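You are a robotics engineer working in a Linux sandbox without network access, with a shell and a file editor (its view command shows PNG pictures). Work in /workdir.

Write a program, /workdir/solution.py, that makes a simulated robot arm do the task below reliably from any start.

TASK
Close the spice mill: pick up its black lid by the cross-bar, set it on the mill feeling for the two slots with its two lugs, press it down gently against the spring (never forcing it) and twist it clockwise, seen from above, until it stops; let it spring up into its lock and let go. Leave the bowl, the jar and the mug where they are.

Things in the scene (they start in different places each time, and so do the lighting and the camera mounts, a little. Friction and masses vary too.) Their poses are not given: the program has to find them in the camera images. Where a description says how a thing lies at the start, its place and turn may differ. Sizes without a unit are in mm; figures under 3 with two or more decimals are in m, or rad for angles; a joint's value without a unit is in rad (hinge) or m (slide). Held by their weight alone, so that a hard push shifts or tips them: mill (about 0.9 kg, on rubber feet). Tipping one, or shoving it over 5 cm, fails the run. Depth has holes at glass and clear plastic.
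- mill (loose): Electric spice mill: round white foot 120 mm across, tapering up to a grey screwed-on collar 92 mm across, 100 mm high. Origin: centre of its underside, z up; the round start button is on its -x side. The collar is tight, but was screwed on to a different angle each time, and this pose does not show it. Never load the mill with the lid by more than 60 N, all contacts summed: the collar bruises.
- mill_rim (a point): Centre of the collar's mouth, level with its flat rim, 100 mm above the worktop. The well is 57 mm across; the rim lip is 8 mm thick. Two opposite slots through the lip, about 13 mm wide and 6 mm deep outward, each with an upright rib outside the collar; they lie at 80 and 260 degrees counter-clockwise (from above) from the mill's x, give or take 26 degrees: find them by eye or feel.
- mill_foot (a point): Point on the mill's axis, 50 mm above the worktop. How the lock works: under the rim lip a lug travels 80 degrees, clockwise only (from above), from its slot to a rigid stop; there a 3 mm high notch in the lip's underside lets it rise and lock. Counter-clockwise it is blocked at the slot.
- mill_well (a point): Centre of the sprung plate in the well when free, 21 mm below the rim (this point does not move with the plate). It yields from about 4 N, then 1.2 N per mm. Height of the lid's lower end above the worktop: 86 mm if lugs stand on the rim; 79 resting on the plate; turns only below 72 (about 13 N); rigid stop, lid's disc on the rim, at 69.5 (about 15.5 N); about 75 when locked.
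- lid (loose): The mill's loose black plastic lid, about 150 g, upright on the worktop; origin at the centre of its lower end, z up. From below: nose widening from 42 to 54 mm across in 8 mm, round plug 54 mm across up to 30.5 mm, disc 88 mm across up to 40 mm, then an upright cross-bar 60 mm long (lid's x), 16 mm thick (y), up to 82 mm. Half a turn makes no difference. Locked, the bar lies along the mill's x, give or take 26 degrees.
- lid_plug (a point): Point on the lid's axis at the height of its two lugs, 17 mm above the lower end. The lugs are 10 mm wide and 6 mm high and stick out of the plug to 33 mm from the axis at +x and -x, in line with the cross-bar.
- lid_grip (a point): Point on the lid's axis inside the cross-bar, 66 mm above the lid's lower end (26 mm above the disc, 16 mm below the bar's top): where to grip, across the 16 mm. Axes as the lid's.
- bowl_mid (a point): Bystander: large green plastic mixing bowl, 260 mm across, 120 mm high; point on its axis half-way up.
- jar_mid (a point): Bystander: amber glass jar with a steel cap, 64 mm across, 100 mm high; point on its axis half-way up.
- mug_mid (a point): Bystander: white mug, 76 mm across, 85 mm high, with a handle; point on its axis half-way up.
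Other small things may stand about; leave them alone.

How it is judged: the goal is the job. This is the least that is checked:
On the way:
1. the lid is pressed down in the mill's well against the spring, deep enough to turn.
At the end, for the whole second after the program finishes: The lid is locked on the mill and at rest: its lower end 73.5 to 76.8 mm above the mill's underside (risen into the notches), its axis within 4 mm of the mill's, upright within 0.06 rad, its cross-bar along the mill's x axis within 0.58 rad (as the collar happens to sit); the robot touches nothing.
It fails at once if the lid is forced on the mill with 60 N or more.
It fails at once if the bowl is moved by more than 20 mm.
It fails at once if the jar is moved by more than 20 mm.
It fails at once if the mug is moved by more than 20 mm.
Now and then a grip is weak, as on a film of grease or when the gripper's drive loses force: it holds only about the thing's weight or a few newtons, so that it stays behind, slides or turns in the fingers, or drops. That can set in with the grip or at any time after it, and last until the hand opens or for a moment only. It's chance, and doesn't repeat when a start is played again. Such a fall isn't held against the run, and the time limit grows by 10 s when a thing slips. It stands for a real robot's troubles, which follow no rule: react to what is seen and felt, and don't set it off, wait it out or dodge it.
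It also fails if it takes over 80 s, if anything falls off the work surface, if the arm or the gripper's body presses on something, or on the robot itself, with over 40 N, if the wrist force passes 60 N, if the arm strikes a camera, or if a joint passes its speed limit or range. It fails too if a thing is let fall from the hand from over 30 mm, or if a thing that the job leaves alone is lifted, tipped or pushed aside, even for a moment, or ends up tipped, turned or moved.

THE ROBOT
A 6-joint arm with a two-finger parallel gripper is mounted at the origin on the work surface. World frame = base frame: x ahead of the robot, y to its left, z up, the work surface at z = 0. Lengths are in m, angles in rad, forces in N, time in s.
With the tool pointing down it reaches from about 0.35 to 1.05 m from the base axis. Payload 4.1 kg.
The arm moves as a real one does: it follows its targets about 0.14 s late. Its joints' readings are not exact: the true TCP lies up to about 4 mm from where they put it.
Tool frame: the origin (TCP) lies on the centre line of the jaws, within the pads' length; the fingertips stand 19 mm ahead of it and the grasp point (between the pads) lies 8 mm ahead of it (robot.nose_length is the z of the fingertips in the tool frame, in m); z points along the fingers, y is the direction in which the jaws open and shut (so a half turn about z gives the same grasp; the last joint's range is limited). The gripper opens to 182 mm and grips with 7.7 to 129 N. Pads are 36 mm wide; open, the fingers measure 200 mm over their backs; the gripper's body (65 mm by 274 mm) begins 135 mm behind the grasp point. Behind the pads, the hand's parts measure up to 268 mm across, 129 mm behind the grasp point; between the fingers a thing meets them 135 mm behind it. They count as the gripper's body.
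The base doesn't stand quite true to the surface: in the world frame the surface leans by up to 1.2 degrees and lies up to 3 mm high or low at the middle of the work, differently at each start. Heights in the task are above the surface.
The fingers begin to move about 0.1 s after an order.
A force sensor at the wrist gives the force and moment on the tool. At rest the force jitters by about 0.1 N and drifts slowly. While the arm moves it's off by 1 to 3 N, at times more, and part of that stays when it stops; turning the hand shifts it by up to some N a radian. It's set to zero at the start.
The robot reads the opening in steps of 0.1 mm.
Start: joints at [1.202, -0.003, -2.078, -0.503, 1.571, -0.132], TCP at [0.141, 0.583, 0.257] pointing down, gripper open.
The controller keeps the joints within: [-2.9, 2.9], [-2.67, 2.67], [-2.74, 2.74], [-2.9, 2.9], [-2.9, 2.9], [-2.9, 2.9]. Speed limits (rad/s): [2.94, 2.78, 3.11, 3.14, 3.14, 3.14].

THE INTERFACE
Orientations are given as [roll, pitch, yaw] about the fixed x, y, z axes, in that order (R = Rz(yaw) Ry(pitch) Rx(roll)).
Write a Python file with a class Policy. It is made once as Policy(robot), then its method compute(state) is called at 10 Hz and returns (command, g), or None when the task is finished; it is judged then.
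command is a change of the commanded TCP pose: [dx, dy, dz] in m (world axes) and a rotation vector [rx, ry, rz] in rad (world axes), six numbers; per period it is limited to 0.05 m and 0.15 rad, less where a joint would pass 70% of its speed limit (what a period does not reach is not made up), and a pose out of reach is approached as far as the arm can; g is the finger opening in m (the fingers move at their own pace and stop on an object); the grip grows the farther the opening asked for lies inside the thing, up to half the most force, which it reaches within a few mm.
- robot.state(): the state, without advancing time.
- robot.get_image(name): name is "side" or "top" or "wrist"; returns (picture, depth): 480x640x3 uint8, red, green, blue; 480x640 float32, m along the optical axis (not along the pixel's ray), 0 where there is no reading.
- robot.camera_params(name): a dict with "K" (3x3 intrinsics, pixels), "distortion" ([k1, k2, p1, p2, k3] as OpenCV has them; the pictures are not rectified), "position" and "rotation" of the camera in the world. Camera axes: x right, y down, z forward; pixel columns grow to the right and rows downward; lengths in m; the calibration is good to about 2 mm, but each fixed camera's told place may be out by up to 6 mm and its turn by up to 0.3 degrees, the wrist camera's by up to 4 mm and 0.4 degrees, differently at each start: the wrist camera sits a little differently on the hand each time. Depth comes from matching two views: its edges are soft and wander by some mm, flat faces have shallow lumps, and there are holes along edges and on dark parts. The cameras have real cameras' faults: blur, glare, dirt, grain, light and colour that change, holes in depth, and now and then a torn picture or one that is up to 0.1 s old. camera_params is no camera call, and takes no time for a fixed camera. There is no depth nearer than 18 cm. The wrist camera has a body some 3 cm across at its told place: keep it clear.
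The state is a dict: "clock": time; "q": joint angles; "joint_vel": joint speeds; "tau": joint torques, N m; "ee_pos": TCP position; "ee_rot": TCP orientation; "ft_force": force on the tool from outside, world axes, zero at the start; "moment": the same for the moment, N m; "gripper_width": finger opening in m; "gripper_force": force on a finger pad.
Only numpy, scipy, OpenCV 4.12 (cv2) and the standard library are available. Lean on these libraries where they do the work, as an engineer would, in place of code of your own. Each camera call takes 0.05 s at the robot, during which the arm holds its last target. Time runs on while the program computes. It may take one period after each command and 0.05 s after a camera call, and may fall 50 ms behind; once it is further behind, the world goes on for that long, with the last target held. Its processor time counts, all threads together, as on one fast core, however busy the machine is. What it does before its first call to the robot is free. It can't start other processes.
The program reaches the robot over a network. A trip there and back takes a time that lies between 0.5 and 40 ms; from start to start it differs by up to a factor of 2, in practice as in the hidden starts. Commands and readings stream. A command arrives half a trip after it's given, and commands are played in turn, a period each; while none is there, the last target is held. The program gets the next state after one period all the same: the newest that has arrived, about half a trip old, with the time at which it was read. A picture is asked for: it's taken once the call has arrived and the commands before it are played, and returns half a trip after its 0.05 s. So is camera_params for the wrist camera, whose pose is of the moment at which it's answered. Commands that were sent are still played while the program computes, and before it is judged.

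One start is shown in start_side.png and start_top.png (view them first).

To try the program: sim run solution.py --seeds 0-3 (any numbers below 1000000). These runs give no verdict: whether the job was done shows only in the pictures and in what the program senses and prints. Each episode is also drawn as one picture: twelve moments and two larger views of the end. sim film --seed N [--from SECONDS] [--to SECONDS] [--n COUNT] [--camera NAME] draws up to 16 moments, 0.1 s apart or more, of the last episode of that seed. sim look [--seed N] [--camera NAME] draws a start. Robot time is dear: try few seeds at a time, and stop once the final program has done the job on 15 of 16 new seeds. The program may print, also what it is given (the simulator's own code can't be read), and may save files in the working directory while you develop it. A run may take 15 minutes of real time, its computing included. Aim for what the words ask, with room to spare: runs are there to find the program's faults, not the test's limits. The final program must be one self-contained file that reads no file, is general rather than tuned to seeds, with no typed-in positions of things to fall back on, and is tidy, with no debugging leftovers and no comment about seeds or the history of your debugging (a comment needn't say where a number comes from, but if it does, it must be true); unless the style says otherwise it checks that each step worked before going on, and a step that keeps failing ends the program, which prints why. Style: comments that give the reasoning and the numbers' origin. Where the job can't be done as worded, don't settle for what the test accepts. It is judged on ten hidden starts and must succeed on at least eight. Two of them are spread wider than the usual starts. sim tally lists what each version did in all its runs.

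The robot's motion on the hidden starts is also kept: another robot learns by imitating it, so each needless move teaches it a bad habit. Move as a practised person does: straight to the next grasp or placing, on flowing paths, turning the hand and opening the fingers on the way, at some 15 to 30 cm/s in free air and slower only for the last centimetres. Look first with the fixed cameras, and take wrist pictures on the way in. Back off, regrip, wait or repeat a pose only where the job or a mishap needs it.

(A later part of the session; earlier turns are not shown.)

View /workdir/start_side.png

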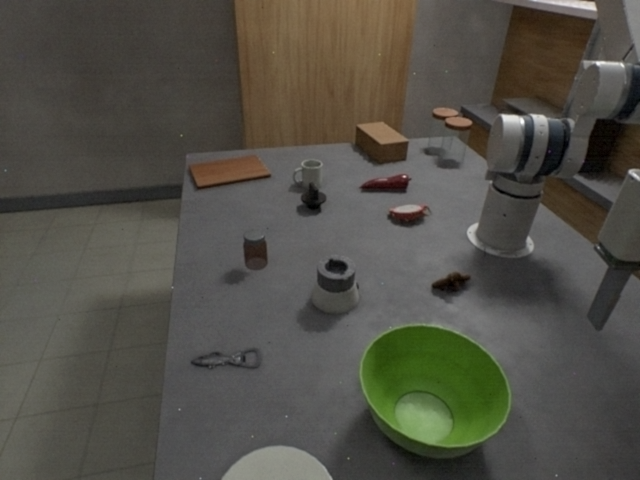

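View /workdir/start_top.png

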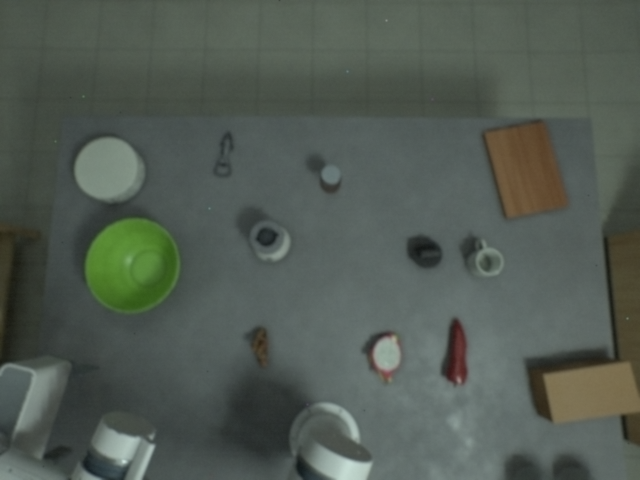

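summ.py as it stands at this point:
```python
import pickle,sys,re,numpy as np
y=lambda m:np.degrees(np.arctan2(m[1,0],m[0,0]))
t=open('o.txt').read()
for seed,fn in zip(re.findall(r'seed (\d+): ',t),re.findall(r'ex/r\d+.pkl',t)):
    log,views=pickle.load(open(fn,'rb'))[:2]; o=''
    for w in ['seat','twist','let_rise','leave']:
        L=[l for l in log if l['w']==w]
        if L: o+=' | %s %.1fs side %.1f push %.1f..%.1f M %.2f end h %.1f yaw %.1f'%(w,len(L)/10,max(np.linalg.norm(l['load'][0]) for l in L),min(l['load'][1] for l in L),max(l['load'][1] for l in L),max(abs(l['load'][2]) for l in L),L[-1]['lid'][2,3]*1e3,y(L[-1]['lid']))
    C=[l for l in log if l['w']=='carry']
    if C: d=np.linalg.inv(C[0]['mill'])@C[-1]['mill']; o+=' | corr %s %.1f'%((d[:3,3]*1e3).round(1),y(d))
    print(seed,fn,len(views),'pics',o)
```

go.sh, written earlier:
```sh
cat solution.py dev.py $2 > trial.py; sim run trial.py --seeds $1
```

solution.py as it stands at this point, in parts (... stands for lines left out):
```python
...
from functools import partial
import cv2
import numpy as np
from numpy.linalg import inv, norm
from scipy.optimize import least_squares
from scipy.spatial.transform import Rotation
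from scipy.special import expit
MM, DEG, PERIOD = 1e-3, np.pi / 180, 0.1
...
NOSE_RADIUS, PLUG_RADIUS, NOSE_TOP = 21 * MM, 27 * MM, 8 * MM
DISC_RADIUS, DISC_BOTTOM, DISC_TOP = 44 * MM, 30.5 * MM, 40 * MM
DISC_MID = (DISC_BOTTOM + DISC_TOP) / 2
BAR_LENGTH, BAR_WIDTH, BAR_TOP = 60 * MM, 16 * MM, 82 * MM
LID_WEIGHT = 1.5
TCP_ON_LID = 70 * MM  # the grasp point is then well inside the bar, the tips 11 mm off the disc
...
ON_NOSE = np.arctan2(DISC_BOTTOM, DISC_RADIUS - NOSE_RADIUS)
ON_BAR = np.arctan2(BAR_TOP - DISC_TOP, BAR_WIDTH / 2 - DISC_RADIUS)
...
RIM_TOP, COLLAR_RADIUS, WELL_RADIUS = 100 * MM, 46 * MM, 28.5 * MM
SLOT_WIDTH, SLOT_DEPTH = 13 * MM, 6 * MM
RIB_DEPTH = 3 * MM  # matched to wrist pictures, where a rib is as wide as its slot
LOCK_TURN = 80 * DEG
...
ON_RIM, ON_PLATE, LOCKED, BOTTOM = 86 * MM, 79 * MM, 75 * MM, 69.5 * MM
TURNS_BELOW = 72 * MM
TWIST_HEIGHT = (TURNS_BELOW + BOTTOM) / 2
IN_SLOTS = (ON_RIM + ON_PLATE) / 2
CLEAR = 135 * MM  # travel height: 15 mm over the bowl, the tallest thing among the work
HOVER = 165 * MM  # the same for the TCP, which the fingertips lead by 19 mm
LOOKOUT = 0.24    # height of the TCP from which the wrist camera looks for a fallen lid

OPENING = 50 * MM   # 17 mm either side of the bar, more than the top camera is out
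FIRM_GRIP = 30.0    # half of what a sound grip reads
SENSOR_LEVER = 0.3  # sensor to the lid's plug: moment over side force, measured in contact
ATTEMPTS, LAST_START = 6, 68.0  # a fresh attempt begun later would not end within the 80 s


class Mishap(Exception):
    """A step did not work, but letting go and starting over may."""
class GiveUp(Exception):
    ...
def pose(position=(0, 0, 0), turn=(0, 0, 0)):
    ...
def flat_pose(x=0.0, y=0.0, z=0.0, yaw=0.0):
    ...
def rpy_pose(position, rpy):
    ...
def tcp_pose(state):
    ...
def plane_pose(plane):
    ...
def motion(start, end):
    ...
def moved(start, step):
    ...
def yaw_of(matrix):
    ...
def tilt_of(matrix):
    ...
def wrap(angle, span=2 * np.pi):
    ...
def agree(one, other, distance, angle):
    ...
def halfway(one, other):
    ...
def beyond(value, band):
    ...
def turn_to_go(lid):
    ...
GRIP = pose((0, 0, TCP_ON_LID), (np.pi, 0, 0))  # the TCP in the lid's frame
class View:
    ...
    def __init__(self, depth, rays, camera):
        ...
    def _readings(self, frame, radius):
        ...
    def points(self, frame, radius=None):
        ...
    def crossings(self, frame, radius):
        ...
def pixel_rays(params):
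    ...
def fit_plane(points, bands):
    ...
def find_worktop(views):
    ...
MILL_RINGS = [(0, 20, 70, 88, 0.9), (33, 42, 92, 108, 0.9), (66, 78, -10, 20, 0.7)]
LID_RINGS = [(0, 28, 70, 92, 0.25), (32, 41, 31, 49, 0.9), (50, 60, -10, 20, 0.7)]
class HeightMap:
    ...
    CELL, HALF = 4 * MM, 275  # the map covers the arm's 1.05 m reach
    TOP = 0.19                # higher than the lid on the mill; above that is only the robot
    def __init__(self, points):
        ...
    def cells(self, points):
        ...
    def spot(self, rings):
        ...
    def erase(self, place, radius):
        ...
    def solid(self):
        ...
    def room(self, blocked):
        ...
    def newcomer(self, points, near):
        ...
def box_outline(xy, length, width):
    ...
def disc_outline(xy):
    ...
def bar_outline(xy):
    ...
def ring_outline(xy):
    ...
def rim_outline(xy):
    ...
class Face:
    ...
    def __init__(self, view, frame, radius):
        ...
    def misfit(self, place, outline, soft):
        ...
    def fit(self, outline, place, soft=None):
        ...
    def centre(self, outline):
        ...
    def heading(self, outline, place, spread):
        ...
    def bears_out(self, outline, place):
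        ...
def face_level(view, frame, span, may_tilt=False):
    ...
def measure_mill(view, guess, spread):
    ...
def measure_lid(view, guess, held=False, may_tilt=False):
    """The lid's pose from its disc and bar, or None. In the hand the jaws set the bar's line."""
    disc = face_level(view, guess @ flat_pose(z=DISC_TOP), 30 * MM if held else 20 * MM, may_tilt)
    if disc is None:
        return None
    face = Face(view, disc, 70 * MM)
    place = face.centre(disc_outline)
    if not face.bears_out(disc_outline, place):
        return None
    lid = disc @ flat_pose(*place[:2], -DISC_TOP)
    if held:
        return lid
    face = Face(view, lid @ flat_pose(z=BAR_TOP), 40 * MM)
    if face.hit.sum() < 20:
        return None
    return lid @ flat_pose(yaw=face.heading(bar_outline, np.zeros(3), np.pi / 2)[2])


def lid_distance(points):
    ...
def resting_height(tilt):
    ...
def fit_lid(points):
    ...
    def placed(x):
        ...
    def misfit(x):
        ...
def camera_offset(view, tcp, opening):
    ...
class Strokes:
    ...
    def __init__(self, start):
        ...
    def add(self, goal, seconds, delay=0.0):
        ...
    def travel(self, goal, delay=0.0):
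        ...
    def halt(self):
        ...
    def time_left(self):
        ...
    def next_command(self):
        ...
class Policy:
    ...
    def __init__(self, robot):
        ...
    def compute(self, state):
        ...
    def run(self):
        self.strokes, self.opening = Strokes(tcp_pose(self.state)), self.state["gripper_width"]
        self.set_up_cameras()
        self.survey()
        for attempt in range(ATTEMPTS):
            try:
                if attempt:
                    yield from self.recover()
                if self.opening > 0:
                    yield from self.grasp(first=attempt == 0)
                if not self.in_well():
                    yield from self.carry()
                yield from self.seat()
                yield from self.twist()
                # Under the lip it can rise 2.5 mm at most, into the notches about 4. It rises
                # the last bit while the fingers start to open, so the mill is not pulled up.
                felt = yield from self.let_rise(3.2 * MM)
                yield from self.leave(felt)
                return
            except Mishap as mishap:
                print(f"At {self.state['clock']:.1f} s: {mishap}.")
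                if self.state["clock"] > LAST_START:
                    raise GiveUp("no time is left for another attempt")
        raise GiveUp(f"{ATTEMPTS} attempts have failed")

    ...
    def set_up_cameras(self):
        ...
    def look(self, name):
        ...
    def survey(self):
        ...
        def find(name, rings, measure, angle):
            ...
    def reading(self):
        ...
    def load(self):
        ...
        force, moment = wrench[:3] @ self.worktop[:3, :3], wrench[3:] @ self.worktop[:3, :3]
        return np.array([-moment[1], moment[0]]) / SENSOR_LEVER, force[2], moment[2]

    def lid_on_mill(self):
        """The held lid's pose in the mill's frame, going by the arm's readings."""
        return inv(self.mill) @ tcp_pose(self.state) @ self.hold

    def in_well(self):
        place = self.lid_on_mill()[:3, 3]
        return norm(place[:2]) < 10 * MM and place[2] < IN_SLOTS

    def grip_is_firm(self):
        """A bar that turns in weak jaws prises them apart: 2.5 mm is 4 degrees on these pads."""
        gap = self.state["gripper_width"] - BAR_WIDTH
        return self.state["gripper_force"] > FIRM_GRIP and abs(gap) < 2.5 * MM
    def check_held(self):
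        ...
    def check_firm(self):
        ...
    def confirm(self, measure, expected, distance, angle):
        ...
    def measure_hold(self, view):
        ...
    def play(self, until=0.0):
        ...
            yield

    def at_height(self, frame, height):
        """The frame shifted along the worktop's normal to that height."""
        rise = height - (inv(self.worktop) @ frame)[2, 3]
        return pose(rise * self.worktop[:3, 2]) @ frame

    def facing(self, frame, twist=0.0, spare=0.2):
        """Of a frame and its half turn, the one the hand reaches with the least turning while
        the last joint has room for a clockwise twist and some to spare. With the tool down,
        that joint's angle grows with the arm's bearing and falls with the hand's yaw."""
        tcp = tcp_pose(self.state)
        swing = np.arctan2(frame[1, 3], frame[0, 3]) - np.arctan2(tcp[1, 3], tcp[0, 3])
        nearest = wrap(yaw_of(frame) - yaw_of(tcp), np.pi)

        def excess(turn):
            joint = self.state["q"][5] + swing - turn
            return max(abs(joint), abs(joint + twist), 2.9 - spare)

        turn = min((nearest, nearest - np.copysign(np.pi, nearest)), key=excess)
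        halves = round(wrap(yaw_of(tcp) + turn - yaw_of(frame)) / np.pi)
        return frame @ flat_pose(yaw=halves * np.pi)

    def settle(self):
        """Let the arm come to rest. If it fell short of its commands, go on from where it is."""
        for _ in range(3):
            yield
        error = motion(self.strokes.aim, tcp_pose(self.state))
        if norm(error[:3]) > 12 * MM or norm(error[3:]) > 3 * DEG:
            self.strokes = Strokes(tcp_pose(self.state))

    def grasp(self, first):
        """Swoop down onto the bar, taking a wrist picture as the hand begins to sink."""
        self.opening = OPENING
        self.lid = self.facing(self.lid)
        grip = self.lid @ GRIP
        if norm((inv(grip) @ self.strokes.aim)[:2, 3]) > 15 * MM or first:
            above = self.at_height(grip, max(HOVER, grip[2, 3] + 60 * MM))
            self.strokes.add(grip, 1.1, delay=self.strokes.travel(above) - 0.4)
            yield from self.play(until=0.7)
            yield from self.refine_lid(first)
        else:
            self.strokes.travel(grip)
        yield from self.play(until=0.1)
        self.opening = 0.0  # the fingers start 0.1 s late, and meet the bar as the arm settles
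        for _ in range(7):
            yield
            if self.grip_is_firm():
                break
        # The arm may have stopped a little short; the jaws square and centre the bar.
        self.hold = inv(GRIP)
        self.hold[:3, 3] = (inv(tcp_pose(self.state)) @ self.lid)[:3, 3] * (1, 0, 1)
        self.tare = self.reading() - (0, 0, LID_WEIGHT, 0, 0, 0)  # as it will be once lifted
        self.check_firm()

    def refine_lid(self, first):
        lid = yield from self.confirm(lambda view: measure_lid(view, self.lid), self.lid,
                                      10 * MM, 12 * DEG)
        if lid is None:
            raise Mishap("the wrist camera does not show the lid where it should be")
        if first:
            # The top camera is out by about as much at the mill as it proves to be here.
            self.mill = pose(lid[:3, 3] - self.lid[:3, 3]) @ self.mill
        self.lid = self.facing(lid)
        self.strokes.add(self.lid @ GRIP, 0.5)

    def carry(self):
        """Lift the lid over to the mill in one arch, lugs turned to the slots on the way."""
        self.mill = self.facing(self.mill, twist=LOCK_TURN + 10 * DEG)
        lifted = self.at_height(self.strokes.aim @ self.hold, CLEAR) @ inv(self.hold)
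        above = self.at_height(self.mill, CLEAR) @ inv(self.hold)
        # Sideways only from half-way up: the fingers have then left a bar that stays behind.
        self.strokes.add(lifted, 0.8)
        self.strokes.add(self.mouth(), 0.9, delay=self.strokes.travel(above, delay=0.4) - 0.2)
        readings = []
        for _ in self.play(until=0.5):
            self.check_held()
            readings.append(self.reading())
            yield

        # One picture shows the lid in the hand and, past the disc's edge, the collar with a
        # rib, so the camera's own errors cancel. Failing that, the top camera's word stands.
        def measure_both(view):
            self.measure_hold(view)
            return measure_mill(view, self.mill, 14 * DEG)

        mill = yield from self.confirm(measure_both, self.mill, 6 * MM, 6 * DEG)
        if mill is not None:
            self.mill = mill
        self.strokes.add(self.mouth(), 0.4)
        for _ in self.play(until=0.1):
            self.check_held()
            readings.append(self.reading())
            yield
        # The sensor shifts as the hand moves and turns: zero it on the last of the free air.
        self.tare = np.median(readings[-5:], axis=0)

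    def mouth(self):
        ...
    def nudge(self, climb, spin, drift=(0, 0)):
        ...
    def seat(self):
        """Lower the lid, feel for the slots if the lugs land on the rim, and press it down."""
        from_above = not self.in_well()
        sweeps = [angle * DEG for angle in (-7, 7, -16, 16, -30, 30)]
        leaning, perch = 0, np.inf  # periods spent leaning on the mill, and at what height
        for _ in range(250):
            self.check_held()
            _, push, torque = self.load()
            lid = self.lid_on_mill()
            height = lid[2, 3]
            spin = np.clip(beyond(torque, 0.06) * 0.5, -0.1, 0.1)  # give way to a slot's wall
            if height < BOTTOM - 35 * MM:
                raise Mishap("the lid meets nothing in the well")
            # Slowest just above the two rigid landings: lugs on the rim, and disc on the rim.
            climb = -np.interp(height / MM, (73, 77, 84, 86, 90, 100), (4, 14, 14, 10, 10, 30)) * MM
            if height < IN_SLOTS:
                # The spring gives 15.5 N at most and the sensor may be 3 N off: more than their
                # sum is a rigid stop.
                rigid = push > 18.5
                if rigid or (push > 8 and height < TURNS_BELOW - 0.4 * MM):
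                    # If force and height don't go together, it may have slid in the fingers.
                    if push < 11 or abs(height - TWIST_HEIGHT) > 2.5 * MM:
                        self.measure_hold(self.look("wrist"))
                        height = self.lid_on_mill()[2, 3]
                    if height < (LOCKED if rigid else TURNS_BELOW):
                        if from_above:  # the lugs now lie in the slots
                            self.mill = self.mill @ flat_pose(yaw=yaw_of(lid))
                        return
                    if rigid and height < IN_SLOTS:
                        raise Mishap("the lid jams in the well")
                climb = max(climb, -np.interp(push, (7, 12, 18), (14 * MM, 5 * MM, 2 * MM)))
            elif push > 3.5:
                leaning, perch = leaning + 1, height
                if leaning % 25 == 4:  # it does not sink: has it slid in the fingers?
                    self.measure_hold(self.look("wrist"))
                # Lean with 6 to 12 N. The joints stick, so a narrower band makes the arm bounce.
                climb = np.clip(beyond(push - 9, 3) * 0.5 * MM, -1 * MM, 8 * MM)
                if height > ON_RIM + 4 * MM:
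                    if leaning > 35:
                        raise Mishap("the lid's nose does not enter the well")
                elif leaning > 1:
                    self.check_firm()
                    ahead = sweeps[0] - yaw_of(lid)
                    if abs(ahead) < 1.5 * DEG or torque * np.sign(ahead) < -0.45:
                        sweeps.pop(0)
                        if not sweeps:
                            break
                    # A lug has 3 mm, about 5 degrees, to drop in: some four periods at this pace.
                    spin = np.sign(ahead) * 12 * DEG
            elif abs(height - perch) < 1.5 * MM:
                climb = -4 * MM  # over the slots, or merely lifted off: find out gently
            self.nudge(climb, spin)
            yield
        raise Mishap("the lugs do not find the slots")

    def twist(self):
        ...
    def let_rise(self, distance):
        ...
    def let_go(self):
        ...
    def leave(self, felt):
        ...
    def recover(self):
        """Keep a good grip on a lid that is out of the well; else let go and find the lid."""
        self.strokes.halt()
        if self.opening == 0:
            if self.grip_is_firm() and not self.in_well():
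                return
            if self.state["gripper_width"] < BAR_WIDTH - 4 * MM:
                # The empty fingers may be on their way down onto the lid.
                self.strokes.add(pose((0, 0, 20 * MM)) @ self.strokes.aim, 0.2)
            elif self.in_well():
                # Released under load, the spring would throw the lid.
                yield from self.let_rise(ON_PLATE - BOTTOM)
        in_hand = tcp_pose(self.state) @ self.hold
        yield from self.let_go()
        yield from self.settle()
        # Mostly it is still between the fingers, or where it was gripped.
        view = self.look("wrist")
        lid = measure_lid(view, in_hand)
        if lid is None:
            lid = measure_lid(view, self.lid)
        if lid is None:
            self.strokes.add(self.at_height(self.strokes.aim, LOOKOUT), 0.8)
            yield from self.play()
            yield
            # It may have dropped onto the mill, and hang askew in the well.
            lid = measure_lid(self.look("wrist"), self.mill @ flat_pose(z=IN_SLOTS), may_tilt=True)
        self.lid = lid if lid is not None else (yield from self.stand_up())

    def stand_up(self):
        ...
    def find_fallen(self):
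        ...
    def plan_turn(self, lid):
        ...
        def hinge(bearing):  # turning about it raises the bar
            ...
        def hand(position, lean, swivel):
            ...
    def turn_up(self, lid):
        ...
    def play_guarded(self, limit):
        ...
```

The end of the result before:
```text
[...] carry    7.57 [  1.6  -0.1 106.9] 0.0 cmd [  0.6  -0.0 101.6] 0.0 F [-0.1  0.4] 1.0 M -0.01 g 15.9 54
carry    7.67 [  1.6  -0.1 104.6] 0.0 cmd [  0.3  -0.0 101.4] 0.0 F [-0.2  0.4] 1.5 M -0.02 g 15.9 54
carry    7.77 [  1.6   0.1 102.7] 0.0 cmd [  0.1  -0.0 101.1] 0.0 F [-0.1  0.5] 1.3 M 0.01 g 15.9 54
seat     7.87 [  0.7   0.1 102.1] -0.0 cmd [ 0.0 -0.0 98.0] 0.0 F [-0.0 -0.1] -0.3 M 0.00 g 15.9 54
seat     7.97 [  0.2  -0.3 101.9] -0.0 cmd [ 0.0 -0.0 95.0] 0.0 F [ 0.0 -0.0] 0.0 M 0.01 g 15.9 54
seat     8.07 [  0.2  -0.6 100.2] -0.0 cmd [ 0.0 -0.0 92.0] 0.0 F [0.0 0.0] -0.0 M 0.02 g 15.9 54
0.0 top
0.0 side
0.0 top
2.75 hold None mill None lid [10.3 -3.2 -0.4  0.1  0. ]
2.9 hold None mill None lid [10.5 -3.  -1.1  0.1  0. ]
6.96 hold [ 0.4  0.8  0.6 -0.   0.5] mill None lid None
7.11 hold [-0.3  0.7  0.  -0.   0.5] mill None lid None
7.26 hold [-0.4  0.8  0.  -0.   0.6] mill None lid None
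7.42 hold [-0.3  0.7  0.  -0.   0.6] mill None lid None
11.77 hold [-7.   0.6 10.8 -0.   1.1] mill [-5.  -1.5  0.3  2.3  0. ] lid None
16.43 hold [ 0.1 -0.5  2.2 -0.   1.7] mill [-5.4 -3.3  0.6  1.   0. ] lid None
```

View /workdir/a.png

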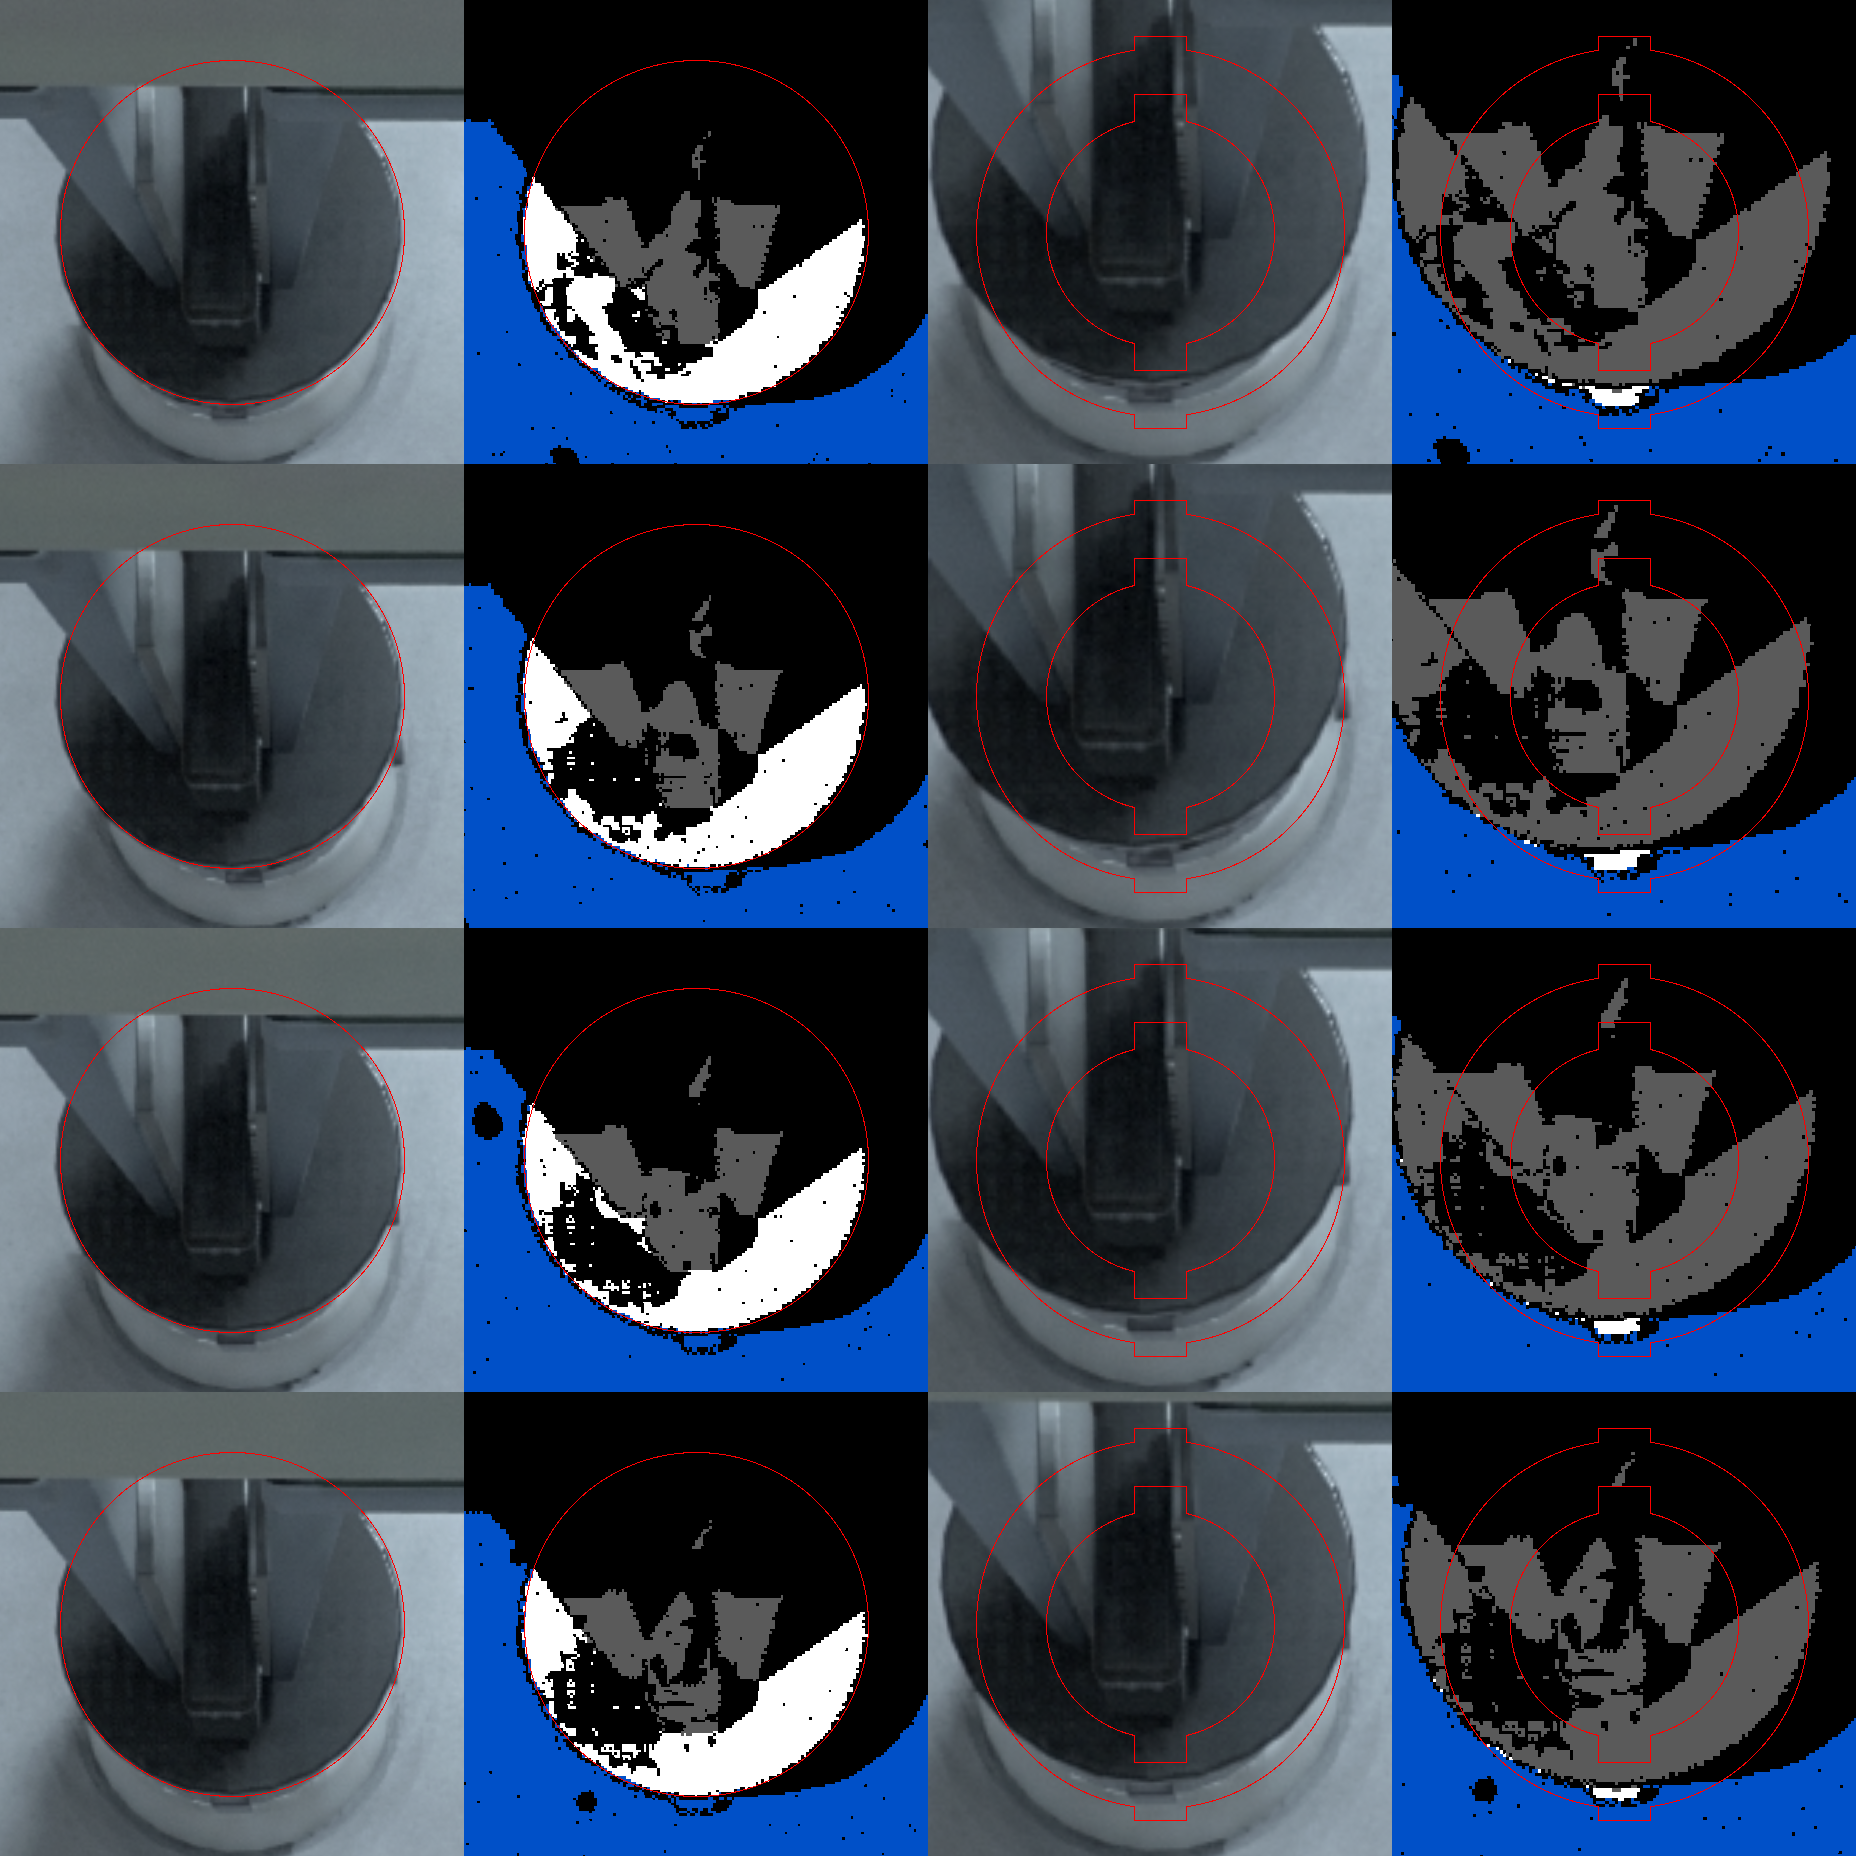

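```bash
cd /workdir; python3 - <<'E'
exec(open('ed.py').read())
between("    def facing(","    def settle(",'''    def facing(self, frame, twist=0.0, spare=0.35, then_mill=False):
        """Of a frame and its half turn, the one the hand reaches with the least turning while
        the last joint has room for a clockwise twist and some to spare. With then_mill, the
        turning from there to the mill's slots counts too."""

        def ways(start, joint, frame, twist):
            # With the tool down, the joint's angle grows with the arm's bearing and falls with
            # the hand's yaw.
            swing = np.arctan2(frame[1, 3], frame[0, 3]) - np.arctan2(start[1, 3], start[0, 3])
            for way in (frame, frame @ flat_pose(yaw=np.pi)):
                turn = wrap(yaw_of(way) - yaw_of(start))
                end = joint + swing - turn
                excess = max(abs(end), abs(end + twist)) - (JOINT_LIMIT - spare)
                yield abs(turn) + 100 * max(excess, 0), way, end

        def cost(option):
            own, way, joint = option
            onward = min(each[0] for each in ways(way, joint, self.mill, LOCK_TURN))
            return own + onward if then_mill else own

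        return min(ways(tcp_pose(self.state), self.state["q"][5], frame, twist), key=cost)[1]

''')
rep("FIRM_GRIP =","JOINT_LIMIT = 2.9   # of the last joint\nFIRM_GRIP =")
rep("self.facing(self.mill, twist=LOCK_TURN + 10 * DEG)","self.facing(self.mill, twist=LOCK_TURN)")
between("        self.lid = self.facing(self.lid)\n","        yield from self.play(until=0.1)\n        self.opening = 0.0",'''        if self.in_well(self.lid):
            self.lid = self.facing(self.lid, twist=turn_to_go(inv(self.mill) @ self.lid), spare=0.2)
        else:
            self.lid = self.facing(self.lid, then_mill=first)
        grip = self.lid @ GRIP
        off = inv(grip) @ self.strokes.aim
        if not first and norm(off[:2, 3]) < 10 * MM and abs(yaw_of(off)) < 10 * DEG:
            self.strokes.travel(grip)  # just seen, and the fingers are lined up with it
        else:
            above = self.at_height(grip, max(HOVER, grip[2, 3] + 60 * MM))
            lift = above[2, 3] - self.strokes.aim[2, 3]
            if lift > 0:  # the fingers must be off the bar before the hand turns
                self.strokes.add(pose((0, 0, lift)) @ self.strokes.aim, 0.7)
            arrival = self.strokes.travel(above, delay=0.5 if lift > 0 else 0)
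            self.strokes.add(grip, 1.1, delay=arrival - 0.4)
            yield from self.play(until=0.7)
            yield from self.refine_lid(first)
''')
rep('''        self.lid = self.facing(lid)
        self.strokes.add(self.lid @ GRIP, 0.5)''','''        self.lid = lid
        self.strokes.add(self.lid @ GRIP, 0.5)''')
rep('''    return lid @ flat_pose(yaw=face.heading(bar_outline, np.zeros(3), np.pi / 2)[2])
''','''    yaw = face.heading(bar_outline, np.zeros(3), np.pi / 2)[2]
    return lid @ flat_pose(yaw=wrap(yaw, np.pi))  # of the two half turns, the one nearer the guess
''')
rep('''    def in_well(self):
        place = self.lid_on_mill()[:3, 3]
''','''    def in_well(self, lid=None):
        """Whether a lid, by default the held one, has its lugs below the rim."""
        place = (self.lid_on_mill() if lid is None else inv(self.mill) @ lid)[:3, 3]
''')
rep('''        above = self.at_height(self.mill, CLEAR) @ inv(self.hold)
''','''        # The arch comes down from 8 mm behind the mill, which bares more rim to the camera.
        above = self.at_height(self.mill @ flat_pose(x=-8 * MM), CLEAR) @ inv(self.hold)
''')
between("                rigid = push > 18.5","                    if rigid and height < IN_SLOTS",'''                rigid = push > 18.5
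                # A first press stops short of that. A repeated one goes on to it, so that heights
                # are known by feel, in case the camera's were what went wrong.
                if rigid or (from_above and push > 8 and height < TURNS_BELOW - 0.4 * MM):
                    # If force and height don't go together, it may have slid in the fingers.
                    if push < 11 or abs(height - TWIST_HEIGHT) > 2.5 * MM:
                        self.measure_hold(self.look("wrist"))
                        height = self.lid_on_mill()[2, 3]
                    if height < (LOCKED if rigid else TURNS_BELOW):
                        # Having come from above, the lugs now lie in the slots.
                        self.mill = self.mill @ flat_pose(z=height - BOTTOM if rigid else 0,
                                                          yaw=yaw_of(lid) if from_above else 0)
                        return
''')
rep("self.let_rise(3.2 * MM)","self.let_rise(3 * MM)")
save()
E
grep -n "level = " solution.py; awk 'length>100' solution.py
cat > inj_d.py <<'E'
_Q=Policy
class Policy(_Q):
    n=0
    def confirm(s,m,e,d,a):
        r=yield from super().confirm(m,e,d,a)
        if s.opening==0: print('mill seen',r is not None); r=r@flat_pose(z=2.5*MM)
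        return r
    def let_rise(s,d):
        r=yield from super().let_rise(d); s.n+=1
        return r and s.n>1
E
cat > inj_e.py <<'E'
_Q=Policy
class Policy(_Q):
    n=0
    def compute(s,st):
        c=super().compute(st)
        if c is not None and (s.where()=='carry' or s.n):
            s.n+=1
            if 1<=s.n<11: c=(c[0],0.019)
        return c
E
(bash go.sh 111-111 inj_e.py; bash go.sh 109-109 inj_d.py) | tee o.txt; python3 summ.py
```

```text
337:    level = edges[counts.argmax()] + 2 * MM
835:        level = min(self.lid_on_mill()[2, 3], TURNS_BELOW) - 0.4 * MM
1051:        level = Rotation.align_vectors(-self.worktop[:3, 2], raised[:3, 2])[0].as_rotvec()
seed 111: ran (20.07 s, 0.14 s of it while the program computed)
  peaks (forces smoothed over 0.04 s; joint_speed as a share of its limit): {'wrist_N': 21.78, 'joint_speed': 0.42}
  printed:
    At 5.7 s: the lid has slipped out of the hand.
    felt True hold [-4.4  0.  73. ] tilt 0.0
    Locked: the lid is seen 75.2 mm up, turned by 82 degrees; its rise was felt.
    ex/r17073.pkl
seed 111 drawn, picture: /workdir/pics/film_52_111.png
1 run
seed 109: ran (22.13 s, 0.13 s of it while the program computed)
  peaks (forces smoothed over 0.04 s; joint_speed as a share of its limit): {'wrist_N': 27.41, 'joint_speed': 0.33}
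  printed:
    mill seen True
    felt False hold [ 1.5  0.  70.5] tilt 0.0
    At 14.7 s: the lid has not risen into its lock.
    felt False hold [-0.5  0.  73.2] tilt 0.0
    Locked: the lid is seen 74.9 mm up, turned by 82 degrees; its rise was not felt.
    ex/r18003.pkl
seed 109 drawn, picture: /workdir/pics/film_53_109.png
1 run
111 ex/r17073.pkl 9 pics  | seat 2.4s side 2.3 push -0.7..12.4 M 0.03 end h 71.7 yaw 0.0 | twist 3.0s side 11.4 push 12.2..19.8 M 0.18 end h 70.8 yaw -82.6 | let_rise 1.0s side 3.6 push 10.0..13.4 M 0.18 end h 73.2 yaw -81.9 | leave 0.9s side 1.3 push -0.1..9.6 M 0.02 end h 133.3 yaw -82.5 | corr [ 0.5  3.  -0.1] 3.2
109 ex/r18003.pkl 12 pics  | seat 4.4s side 5.2 push -0.9..18.4 M 0.09 end h 67.8 yaw -81.9 | twist 3.8s side 4.2 push 6.9..20.9 M 0.38 end h 69.5 yaw -83.1 | let_rise 2.7s side 11.5 push 4.5..20.4 M 0.39 end h 71.6 yaw -82.8 | leave 1.1s side 4.7 push -6.9..3.7 M 0.03 end h 130.5 yaw -82.6 | corr [-5.3 -2.3  1.3] 4.4
```

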